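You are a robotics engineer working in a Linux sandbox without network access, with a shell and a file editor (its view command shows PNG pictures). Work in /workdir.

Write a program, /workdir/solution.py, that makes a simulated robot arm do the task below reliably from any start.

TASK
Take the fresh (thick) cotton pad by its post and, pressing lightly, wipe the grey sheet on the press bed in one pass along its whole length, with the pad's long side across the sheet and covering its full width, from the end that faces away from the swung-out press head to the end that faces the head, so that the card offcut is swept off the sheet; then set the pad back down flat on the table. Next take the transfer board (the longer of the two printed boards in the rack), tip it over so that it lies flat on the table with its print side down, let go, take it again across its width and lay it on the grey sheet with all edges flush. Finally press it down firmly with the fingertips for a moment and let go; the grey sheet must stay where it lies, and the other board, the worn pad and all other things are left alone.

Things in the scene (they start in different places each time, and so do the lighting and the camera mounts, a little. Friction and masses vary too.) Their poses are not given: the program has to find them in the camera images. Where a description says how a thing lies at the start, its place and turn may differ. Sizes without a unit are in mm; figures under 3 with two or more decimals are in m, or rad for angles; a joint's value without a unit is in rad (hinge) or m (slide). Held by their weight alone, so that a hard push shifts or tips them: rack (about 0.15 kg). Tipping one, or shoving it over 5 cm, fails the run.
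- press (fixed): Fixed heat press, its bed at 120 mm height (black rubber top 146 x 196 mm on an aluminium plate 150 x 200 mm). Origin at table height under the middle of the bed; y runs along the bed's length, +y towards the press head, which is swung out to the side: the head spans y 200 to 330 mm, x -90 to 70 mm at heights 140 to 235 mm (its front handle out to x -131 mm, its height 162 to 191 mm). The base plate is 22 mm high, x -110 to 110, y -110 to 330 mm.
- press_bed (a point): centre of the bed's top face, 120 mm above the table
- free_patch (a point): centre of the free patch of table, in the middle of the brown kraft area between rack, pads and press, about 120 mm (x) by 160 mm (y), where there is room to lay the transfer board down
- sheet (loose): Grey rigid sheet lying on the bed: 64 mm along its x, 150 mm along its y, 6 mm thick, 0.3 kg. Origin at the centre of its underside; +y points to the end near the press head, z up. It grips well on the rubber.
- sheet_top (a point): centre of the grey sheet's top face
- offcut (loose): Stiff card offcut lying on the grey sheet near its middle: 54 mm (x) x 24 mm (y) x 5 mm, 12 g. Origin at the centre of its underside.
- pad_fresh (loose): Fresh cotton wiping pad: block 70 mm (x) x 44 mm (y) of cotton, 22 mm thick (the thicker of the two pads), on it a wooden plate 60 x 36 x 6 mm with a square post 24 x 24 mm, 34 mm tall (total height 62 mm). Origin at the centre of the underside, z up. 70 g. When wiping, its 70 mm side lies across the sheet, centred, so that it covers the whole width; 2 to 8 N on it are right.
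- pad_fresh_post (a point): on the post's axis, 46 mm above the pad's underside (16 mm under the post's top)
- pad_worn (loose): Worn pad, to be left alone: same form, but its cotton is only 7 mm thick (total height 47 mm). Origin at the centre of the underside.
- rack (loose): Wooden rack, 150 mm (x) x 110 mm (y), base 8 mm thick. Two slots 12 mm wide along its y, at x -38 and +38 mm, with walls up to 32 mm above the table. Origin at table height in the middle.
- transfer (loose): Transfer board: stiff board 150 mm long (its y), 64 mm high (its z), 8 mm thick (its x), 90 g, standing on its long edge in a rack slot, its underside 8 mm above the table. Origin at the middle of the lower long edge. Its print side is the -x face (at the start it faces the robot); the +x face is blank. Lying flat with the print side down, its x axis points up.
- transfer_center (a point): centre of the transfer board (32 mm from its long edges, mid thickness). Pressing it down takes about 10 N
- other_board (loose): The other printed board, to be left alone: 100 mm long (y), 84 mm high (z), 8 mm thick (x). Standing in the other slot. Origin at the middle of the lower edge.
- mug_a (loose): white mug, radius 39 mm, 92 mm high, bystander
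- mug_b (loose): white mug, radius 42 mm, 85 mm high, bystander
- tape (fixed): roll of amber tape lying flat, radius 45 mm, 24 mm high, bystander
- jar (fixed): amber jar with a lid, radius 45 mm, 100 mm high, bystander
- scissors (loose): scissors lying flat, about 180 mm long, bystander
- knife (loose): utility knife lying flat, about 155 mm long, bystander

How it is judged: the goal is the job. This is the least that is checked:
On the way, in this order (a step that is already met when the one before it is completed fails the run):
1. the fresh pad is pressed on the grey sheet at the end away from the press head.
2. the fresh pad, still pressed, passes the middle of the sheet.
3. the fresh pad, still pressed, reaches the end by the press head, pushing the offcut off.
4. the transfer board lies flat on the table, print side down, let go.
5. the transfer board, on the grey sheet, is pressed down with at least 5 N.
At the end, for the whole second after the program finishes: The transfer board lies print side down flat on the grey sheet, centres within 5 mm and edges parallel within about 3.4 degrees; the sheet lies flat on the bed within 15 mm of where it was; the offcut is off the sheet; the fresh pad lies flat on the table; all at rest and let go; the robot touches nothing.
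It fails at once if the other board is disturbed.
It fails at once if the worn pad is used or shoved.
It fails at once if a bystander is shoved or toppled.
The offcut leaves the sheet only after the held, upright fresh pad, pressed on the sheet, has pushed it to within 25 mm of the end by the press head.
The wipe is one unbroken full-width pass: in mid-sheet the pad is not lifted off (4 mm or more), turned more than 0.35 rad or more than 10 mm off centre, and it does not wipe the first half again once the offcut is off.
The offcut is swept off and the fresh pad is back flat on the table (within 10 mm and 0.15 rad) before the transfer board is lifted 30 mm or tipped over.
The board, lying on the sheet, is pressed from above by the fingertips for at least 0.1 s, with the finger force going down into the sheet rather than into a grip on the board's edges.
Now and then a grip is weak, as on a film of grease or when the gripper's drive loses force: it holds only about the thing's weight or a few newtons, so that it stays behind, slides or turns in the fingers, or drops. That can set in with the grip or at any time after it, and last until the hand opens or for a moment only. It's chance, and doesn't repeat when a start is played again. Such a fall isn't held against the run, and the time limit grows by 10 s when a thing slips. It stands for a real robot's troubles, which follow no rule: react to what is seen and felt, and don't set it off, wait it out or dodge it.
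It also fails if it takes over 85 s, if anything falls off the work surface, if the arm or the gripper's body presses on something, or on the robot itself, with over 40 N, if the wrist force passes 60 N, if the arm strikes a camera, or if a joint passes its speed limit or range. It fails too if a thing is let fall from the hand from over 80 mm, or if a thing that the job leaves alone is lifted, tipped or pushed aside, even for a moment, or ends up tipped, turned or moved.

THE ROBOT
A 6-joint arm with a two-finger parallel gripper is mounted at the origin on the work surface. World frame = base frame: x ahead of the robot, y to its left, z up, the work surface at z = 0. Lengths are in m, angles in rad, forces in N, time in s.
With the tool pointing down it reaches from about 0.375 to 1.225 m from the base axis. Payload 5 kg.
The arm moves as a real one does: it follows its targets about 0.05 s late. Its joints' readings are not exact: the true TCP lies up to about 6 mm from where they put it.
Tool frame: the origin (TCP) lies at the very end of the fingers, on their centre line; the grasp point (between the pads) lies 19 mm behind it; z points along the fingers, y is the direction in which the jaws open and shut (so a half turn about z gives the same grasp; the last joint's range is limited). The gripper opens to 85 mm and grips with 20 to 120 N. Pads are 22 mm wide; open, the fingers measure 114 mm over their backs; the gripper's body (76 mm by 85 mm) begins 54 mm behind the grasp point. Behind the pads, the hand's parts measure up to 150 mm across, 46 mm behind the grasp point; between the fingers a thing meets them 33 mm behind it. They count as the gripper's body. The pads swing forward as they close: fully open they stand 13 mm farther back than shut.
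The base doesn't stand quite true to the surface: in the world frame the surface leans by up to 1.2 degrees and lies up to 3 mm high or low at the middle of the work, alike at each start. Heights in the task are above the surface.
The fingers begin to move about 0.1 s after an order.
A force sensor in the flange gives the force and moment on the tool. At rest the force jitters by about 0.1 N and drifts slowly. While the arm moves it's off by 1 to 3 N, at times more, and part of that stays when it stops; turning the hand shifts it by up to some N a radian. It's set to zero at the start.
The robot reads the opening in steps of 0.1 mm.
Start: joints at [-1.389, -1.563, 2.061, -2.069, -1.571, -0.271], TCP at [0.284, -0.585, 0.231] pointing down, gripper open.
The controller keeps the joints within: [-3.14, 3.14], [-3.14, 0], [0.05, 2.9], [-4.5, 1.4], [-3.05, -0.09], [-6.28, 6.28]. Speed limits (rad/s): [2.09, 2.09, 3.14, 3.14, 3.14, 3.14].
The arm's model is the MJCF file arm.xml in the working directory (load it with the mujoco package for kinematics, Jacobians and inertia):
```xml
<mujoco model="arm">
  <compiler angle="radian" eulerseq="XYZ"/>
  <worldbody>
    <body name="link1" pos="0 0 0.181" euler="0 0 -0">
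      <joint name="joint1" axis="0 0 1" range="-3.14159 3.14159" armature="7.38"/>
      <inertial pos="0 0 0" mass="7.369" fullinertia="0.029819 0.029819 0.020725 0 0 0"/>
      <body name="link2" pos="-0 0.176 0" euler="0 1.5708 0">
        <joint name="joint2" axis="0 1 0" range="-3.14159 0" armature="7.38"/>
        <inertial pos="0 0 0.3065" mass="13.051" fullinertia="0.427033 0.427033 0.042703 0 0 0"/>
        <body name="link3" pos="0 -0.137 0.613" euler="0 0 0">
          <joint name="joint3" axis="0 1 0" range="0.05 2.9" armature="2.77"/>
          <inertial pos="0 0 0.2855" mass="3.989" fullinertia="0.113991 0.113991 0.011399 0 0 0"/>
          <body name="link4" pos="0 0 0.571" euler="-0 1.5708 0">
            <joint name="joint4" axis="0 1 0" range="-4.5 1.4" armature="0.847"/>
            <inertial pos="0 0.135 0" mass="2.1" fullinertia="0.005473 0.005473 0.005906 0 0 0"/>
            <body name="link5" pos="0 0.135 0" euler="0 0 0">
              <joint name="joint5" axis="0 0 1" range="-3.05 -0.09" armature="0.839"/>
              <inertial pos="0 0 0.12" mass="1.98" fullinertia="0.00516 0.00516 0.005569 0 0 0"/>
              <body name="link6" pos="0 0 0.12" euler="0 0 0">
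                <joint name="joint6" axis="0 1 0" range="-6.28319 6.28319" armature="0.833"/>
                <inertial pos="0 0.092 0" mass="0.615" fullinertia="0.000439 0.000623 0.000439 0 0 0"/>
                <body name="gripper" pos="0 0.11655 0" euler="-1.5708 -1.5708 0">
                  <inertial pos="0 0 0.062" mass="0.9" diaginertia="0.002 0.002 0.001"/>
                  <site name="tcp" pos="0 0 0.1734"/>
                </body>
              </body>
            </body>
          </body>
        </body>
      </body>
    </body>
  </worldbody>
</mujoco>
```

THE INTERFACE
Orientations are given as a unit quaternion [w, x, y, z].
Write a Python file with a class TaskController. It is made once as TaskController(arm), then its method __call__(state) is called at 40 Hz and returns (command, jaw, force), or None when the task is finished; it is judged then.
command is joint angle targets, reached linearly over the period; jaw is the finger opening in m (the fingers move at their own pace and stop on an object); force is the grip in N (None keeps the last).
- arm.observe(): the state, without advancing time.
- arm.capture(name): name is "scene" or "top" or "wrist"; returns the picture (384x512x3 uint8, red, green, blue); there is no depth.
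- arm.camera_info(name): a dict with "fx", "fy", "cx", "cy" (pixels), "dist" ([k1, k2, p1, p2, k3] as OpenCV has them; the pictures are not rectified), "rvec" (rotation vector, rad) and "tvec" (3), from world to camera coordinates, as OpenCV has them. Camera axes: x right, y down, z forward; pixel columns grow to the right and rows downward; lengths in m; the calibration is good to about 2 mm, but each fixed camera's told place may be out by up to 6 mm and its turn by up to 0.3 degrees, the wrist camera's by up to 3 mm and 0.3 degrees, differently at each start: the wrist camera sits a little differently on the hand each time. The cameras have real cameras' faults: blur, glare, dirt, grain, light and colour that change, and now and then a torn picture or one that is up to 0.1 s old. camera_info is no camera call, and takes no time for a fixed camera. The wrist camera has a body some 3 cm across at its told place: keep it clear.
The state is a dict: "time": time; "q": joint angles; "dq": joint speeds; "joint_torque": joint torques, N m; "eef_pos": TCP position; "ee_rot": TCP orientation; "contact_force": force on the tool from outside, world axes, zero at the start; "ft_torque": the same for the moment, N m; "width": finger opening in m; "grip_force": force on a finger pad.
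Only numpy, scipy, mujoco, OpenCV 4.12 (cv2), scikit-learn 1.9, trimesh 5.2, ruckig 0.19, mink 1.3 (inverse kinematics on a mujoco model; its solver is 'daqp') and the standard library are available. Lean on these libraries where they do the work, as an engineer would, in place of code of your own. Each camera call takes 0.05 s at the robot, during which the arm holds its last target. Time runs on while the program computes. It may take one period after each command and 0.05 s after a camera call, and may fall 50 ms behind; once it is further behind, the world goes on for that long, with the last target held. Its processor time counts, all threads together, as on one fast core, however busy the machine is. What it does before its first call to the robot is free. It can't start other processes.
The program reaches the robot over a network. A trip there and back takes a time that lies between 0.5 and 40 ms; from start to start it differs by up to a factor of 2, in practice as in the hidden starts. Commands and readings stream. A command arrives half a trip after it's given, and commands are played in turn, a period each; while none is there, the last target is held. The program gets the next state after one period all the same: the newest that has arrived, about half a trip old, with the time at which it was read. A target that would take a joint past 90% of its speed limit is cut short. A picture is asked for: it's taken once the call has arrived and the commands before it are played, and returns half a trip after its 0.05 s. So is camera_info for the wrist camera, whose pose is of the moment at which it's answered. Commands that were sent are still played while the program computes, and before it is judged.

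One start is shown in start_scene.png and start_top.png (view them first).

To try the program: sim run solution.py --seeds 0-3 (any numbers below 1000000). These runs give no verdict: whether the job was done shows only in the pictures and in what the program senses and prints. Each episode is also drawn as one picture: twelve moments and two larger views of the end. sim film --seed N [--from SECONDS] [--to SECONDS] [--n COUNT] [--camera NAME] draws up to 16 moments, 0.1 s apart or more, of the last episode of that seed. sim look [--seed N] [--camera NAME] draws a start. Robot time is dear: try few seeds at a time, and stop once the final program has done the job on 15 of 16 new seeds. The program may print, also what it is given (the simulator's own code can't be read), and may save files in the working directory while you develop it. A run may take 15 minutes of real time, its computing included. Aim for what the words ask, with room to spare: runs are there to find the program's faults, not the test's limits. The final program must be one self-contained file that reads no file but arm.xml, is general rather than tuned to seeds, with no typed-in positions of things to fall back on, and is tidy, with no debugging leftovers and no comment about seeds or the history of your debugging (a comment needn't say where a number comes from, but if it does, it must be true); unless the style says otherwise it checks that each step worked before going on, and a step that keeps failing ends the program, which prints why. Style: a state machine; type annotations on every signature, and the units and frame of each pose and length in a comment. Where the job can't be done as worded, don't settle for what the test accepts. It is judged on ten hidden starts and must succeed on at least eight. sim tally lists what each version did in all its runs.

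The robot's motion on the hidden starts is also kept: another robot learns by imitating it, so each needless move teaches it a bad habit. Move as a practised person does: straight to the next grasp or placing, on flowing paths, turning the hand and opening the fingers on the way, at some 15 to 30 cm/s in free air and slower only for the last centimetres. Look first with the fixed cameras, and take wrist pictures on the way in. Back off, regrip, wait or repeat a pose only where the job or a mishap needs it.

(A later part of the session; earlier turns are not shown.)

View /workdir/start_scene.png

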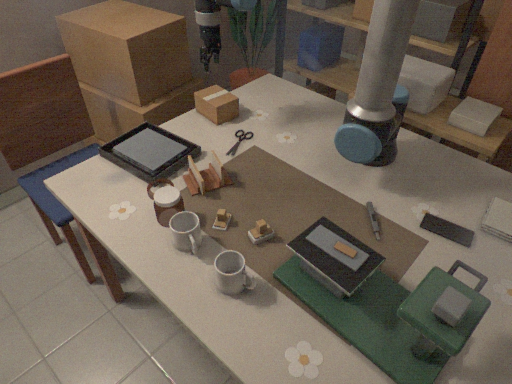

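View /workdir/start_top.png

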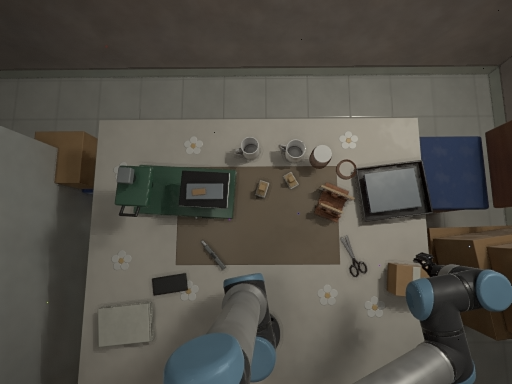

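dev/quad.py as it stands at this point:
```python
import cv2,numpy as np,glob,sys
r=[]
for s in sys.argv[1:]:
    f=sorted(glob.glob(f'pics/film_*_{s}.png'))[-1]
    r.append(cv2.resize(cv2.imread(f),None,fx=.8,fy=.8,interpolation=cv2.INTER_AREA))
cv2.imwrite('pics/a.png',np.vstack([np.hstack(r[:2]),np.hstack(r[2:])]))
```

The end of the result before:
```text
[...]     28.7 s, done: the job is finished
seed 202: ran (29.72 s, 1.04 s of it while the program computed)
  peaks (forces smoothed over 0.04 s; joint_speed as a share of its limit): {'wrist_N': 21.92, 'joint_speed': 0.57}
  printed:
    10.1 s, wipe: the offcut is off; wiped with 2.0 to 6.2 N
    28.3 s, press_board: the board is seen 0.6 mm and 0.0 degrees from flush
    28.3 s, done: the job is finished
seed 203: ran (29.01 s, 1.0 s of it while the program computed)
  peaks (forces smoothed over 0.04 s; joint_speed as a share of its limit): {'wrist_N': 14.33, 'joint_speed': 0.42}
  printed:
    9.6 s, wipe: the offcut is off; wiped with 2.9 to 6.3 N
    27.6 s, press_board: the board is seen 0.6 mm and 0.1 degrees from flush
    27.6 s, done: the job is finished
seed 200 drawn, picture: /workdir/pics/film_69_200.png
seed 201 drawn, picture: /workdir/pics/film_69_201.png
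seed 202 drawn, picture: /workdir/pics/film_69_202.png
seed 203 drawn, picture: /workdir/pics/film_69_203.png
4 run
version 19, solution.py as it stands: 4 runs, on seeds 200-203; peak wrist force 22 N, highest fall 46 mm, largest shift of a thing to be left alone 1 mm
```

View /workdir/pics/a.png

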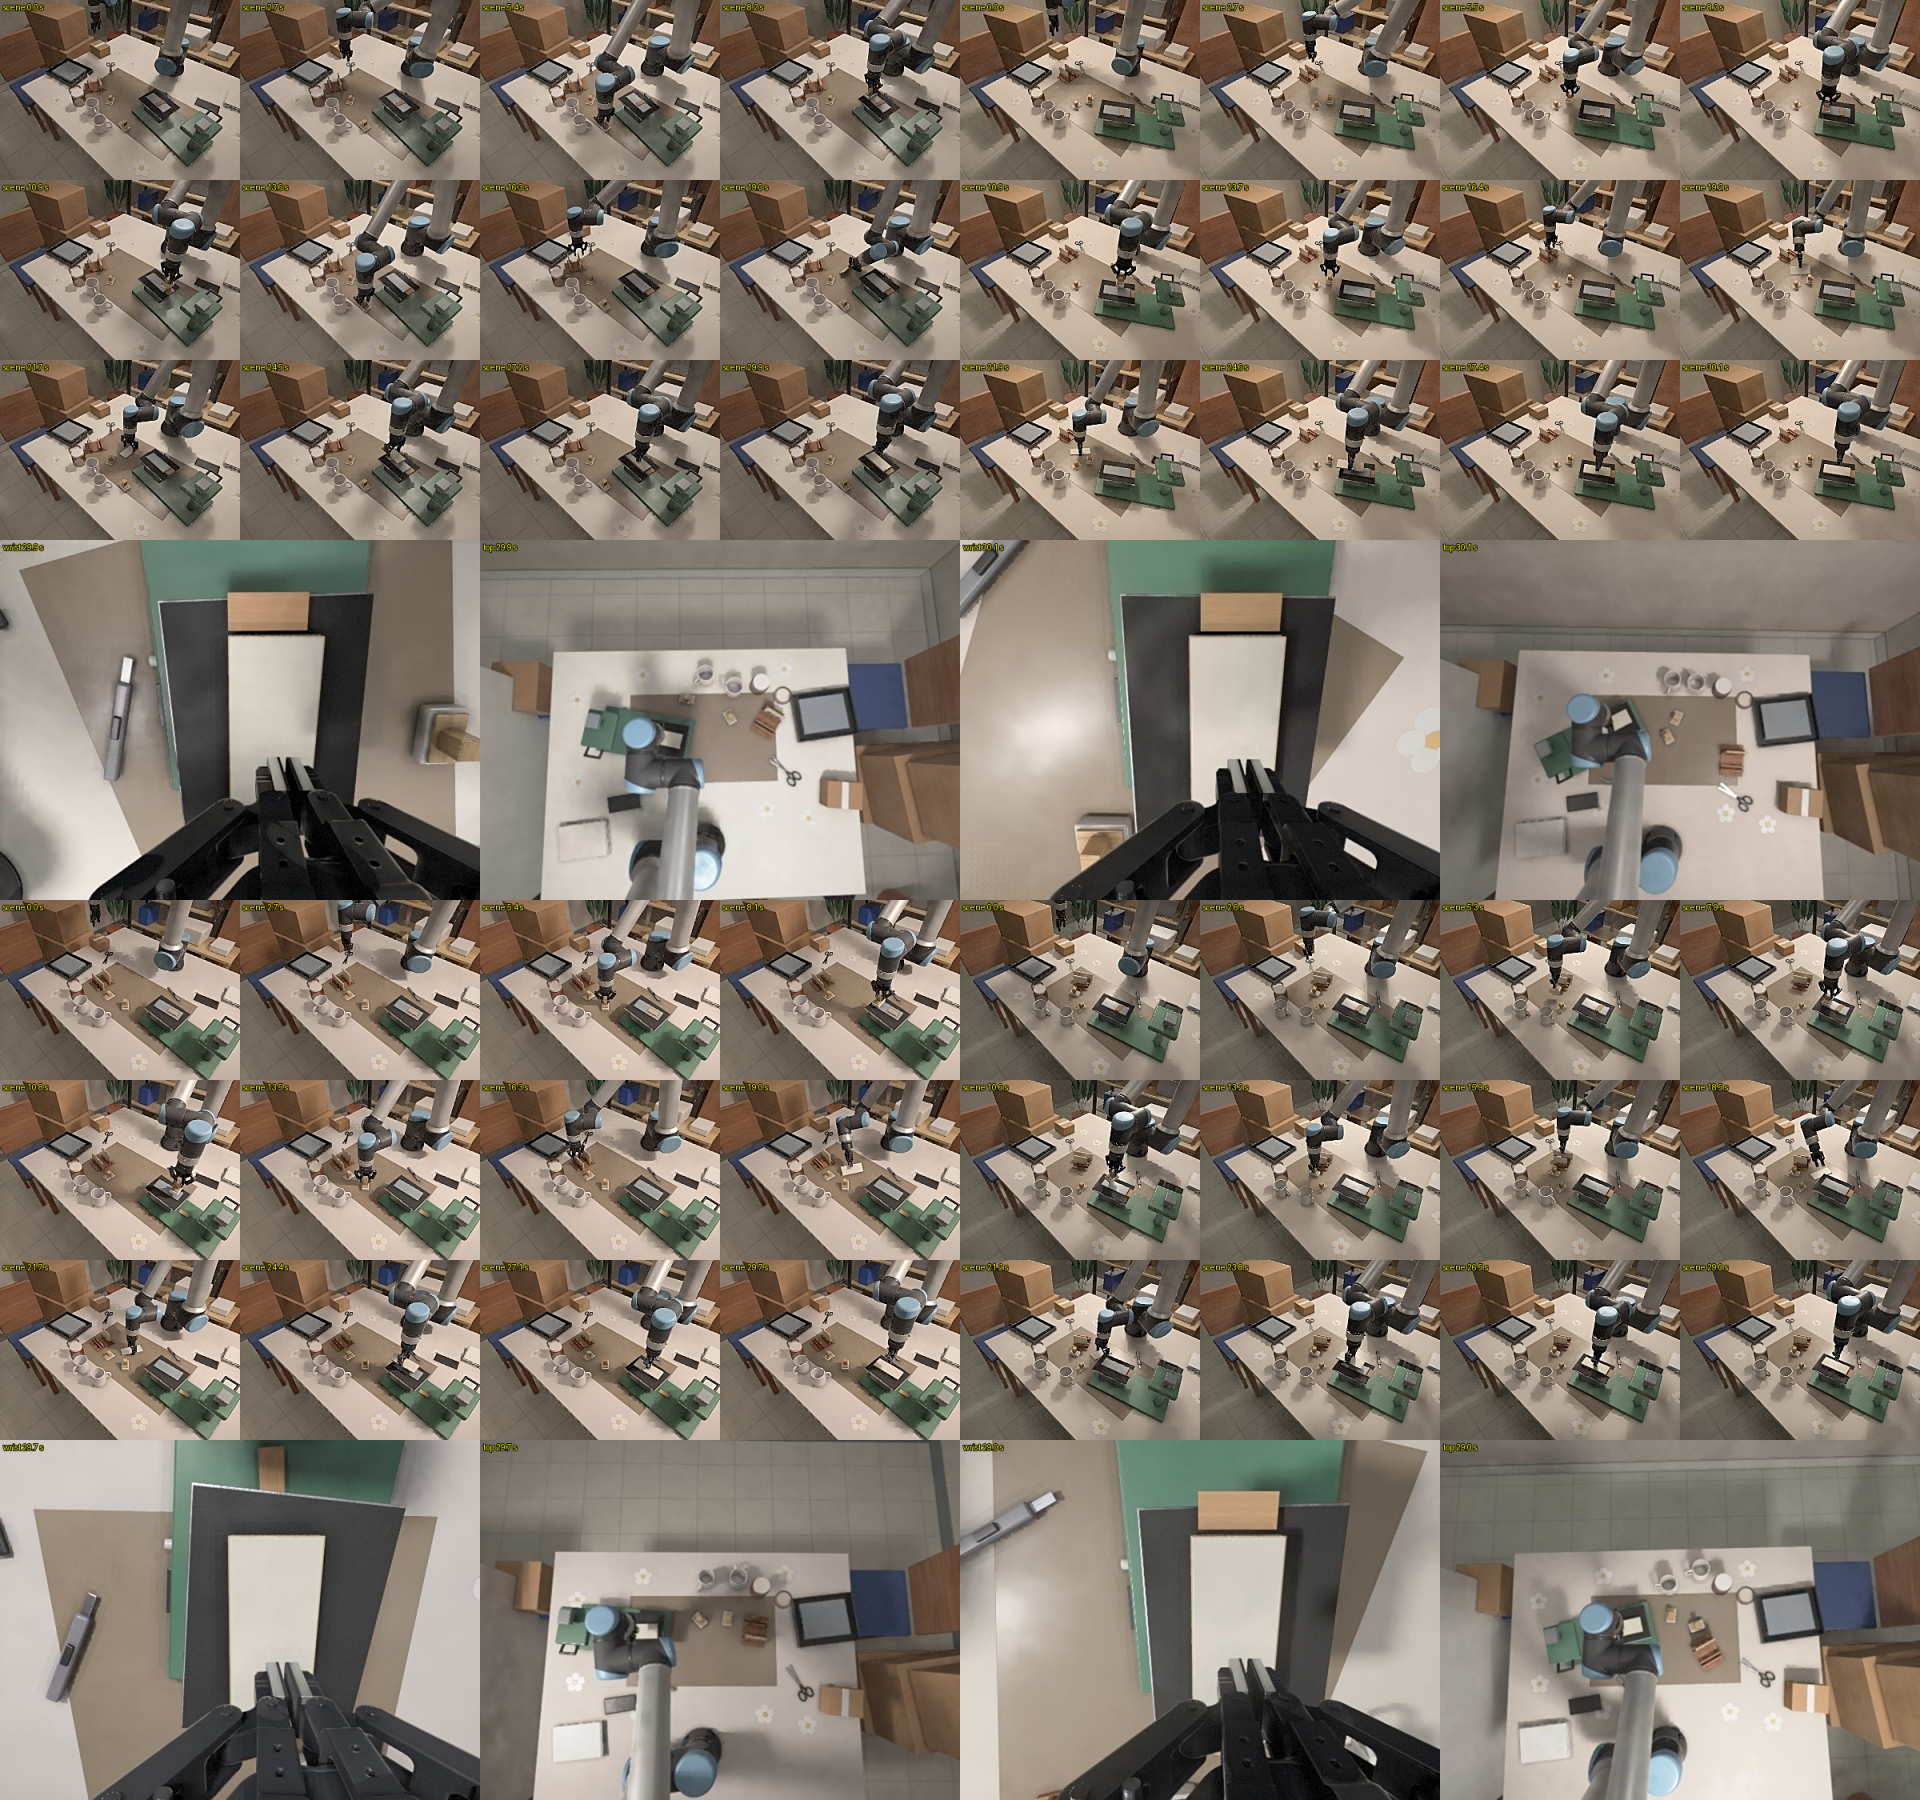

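```bash
cd /workdir; sim run solution.py --seeds 204-207; sim tally | tail -1; python dev/quad.py 204 205 206 207
```

View /workdir/pics/a.png

```text
seed 204: ran (32.53 s, 1.0 s of it while the program computed)
  peaks (forces smoothed over 0.04 s; joint_speed as a share of its limit): {'wrist_N': 20.67, 'joint_speed': 0.45}
  printed:
    11.0 s, wipe: the offcut is off; wiped with 2.3 to 7.4 N
    31.1 s, press_board: the board is seen 0.7 mm and 0.0 degrees from flush
    31.1 s, done: the job is finished
seed 205: ran (30.87 s, 0.99 s of it while the program computed)
  peaks (forces smoothed over 0.04 s; joint_speed as a share of its limit): {'wrist_N': 16.44, 'joint_speed': 0.62}
  printed:
    10.5 s, wipe: the offcut is off; wiped with 2.1 to 6.5 N
    29.4 s, press_board: the board is seen 0.7 mm and 0.0 degrees from flush
    29.4 s, done: the job is finished
seed 206: ran (30.7 s, 1.06 s of it while the program computed)
  peaks (forces smoothed over 0.04 s; joint_speed as a share of its limit): {'wrist_N': 18.11, 'joint_speed': 0.56}
  printed:
    11.1 s, wipe: the offcut is off; wiped with 2.3 to 6.8 N
    29.3 s, press_board: the board is seen 0.4 mm and 0.0 degrees from flush
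    29.3 s, done: the job is finished
seed 207: ran (40.75 s, 1.01 s of it while the program computed)
  peaks (forces smoothed over 0.04 s; joint_speed as a share of its limit): {'wrist_N': 20.55, 'joint_speed': 0.6}
  printed:
    8.9 s, set_pad_on_sheet: the pad hangs low or askew in the fingers
    18.0 s, wipe: the offcut is off; wiped with 1.4 to 7.5 N
    18.0 s, wipe: the grip on the post is poor; gripping anew
    39.3 s, press_board: the board is seen 1.1 mm and 0.1 degrees from flush
    39.3 s, done: the job is finished
seed 204 drawn, picture: /workdir/pics/film_73_204.png
seed 205 drawn, picture: /workdir/pics/film_73_205.png
seed 206 drawn, picture: /workdir/pics/film_73_206.png
seed 207 drawn, picture: /workdir/pics/film_73_207.png
4 run
version 19, solution.py as it stands: 8 runs, on seeds 200-207; peak wrist force 22 N, highest fall 46 mm, largest shift of a thing to be left alone 1 mm
```

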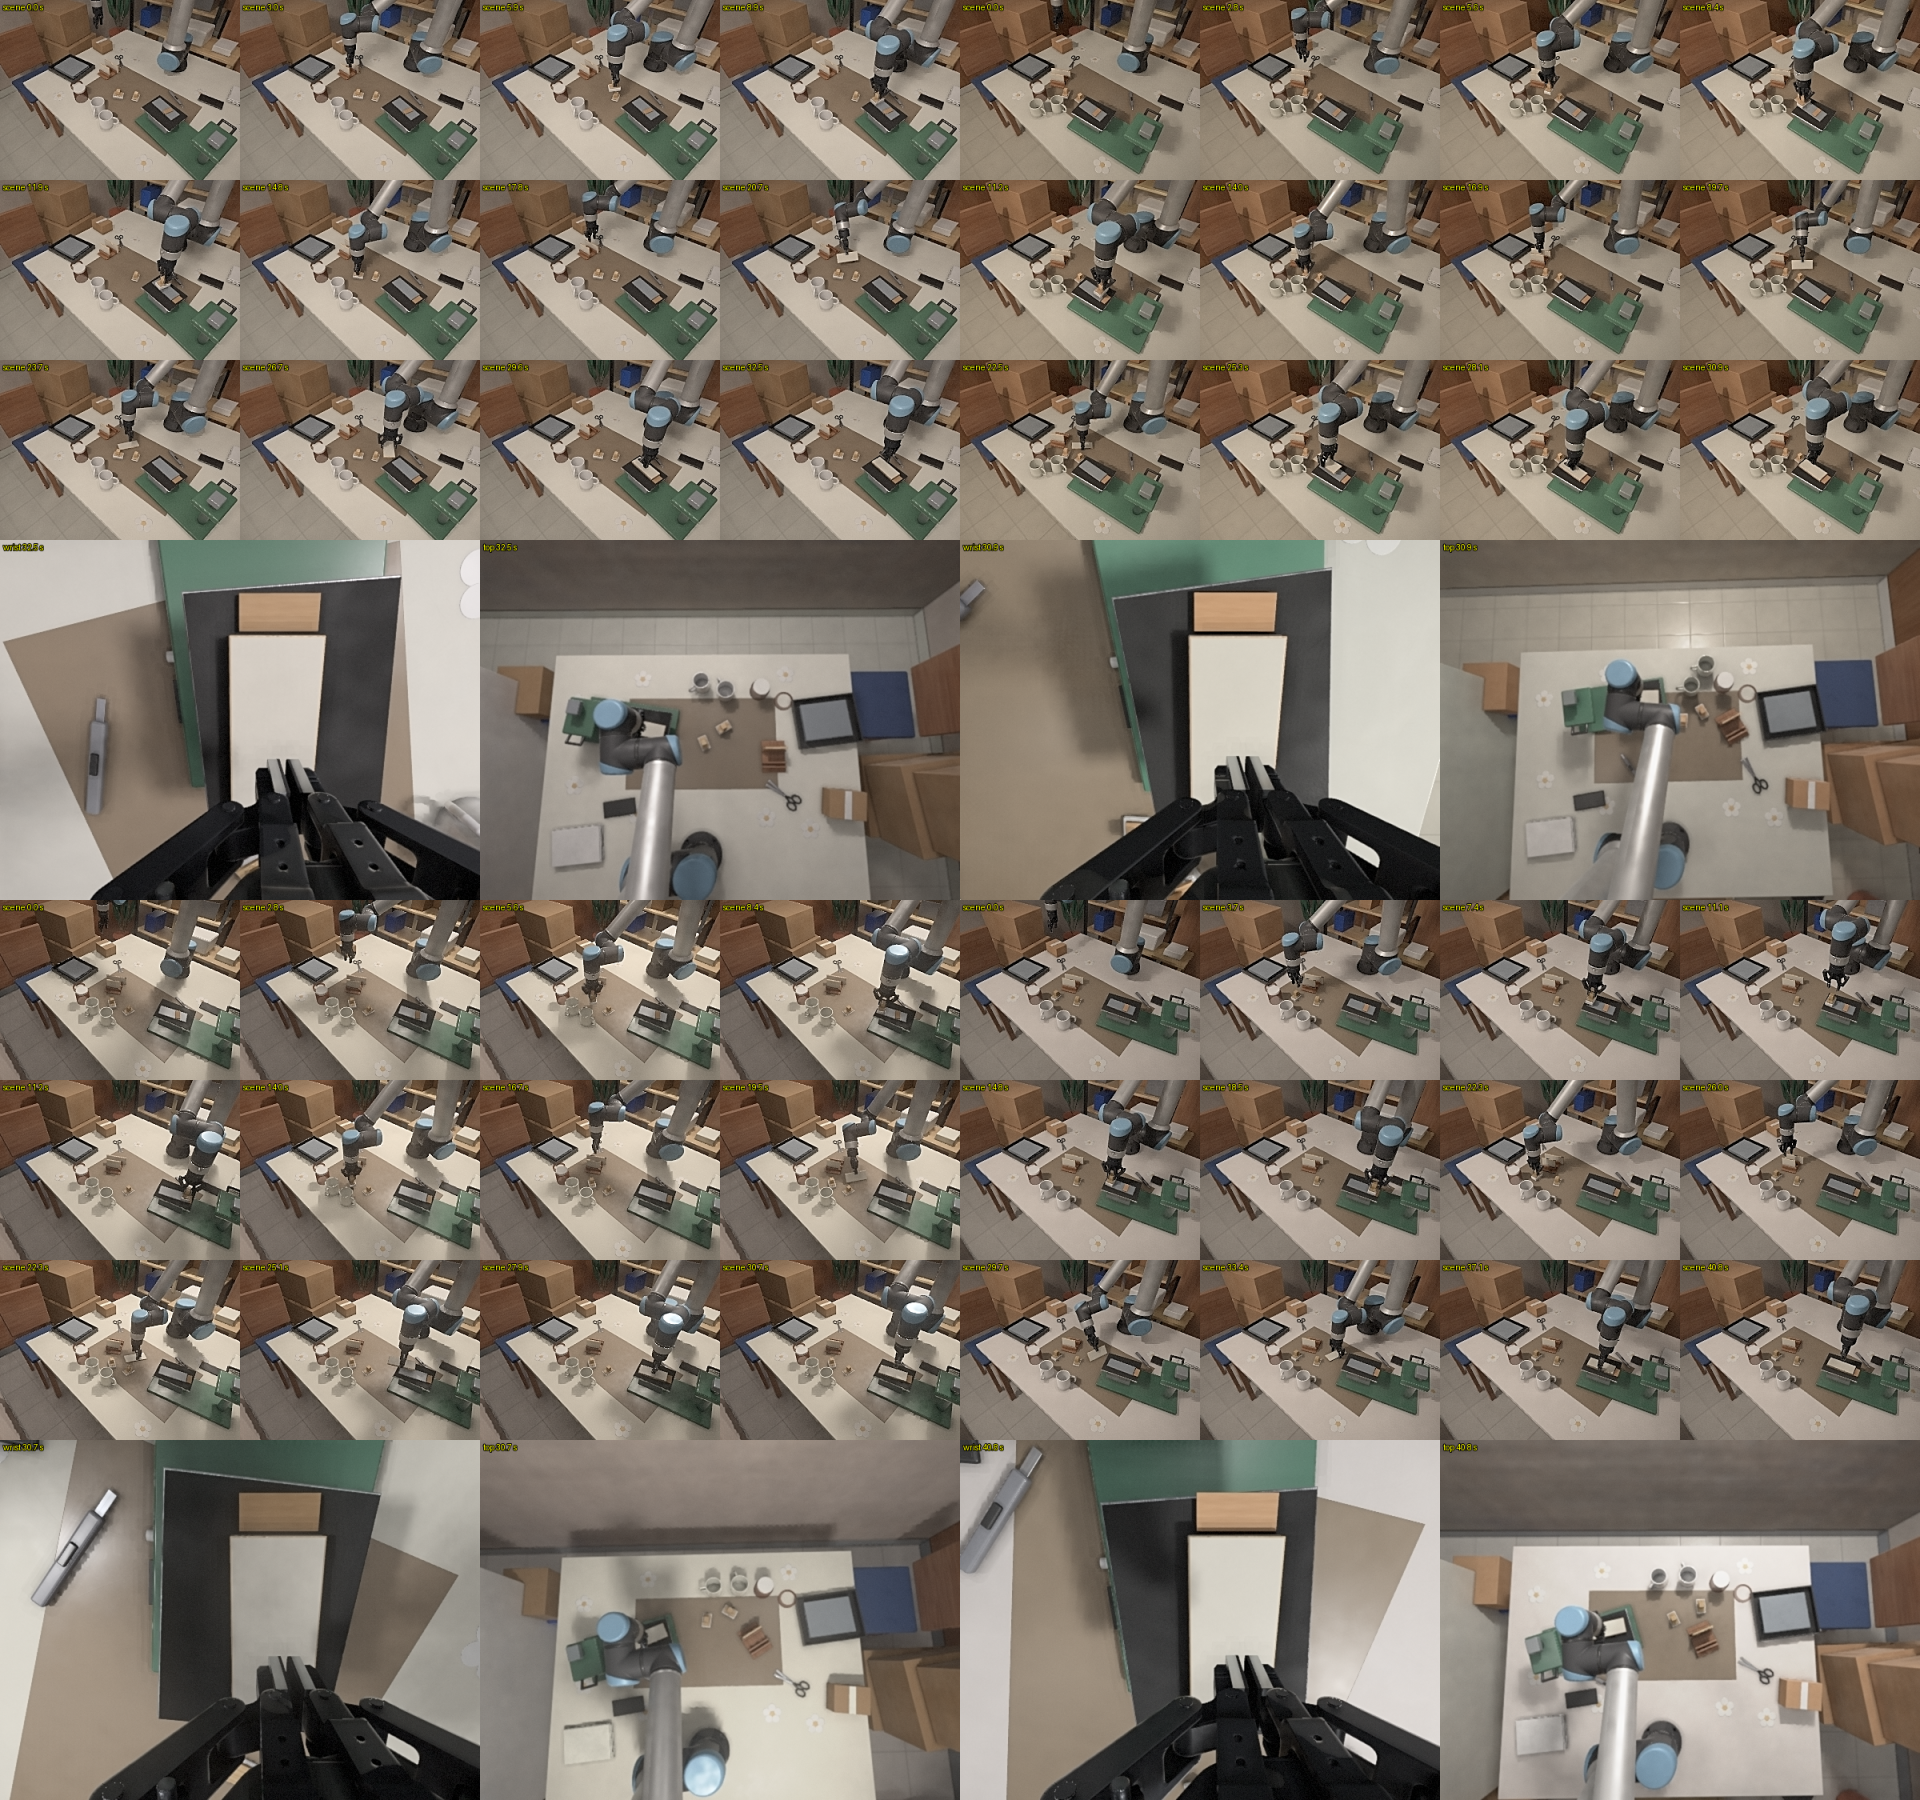

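```bash
cd /workdir; sim film --seed 207 --from 4.6 --to 19.6 --n 16 --camera wrist; sim run solution.py --seeds 208-211; sim tally | tail -1; python dev/quad.py 208 209 210 211
```

View /workdir/pics/part_11_207.png

View /workdir/pics/a.png

```text
picture: /workdir/pics/part_11_207.png
seed 208: ran (30.13 s, 1.03 s of it while the program computed)
  peaks (forces smoothed over 0.04 s; joint_speed as a share of its limit): {'wrist_N': 12.27, 'joint_speed': 0.44}
  printed:
    10.1 s, wipe: the offcut is off; wiped with 2.7 to 5.9 N
    28.7 s, press_board: the board is seen 0.4 mm and 0.0 degrees from flush
    28.7 s, done: the job is finished
seed 209: ran (30.56 s, 1.06 s of it while the program computed)
  peaks (forces smoothed over 0.04 s; joint_speed as a share of its limit): {'wrist_N': 16.24, 'joint_speed': 0.37}
  printed:
    10.2 s, wipe: the offcut is off; wiped with 2.7 to 6.5 N
    29.2 s, press_board: the board is seen 0.8 mm and 0.1 degrees from flush
    29.2 s, done: the job is finished
seed 210: ran (31.29 s, 1.02 s of it while the program computed)
  peaks (forces smoothed over 0.04 s; joint_speed as a share of its limit): {'wrist_N': 14.22, 'joint_speed': 0.46}
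  printed:
    11.1 s, wipe: the offcut is off; wiped with 2.5 to 6.9 N
    29.9 s, press_board: the board is seen 0.7 mm and 0.2 degrees from flush
    29.9 s, done: the job is finished
seed 211: ran (29.91 s, 1.03 s of it while the program computed)
  peaks (forces smoothed over 0.04 s; joint_speed as a share of its limit): {'wrist_N': 19.49, 'joint_speed': 0.65}
  printed:
    10.0 s, wipe: the offcut is off; wiped with 2.8 to 6.7 N
    28.5 s, press_board: the board is seen 0.8 mm and 0.1 degrees from flush
    28.5 s, done: the job is finished
seed 208 drawn, picture: /workdir/pics/film_77_208.png
seed 209 drawn, picture: /workdir/pics/film_77_209.png
seed 210 drawn, picture: /workdir/pics/film_77_210.png
seed 211 drawn, picture: /workdir/pics/film_77_211.png
4 run
version 19, solution.py as it stands: 12 runs, on seeds 200-211; peak wrist force 22 N, highest fall 75 mm, largest shift of a thing to be left alone 1 mm
```

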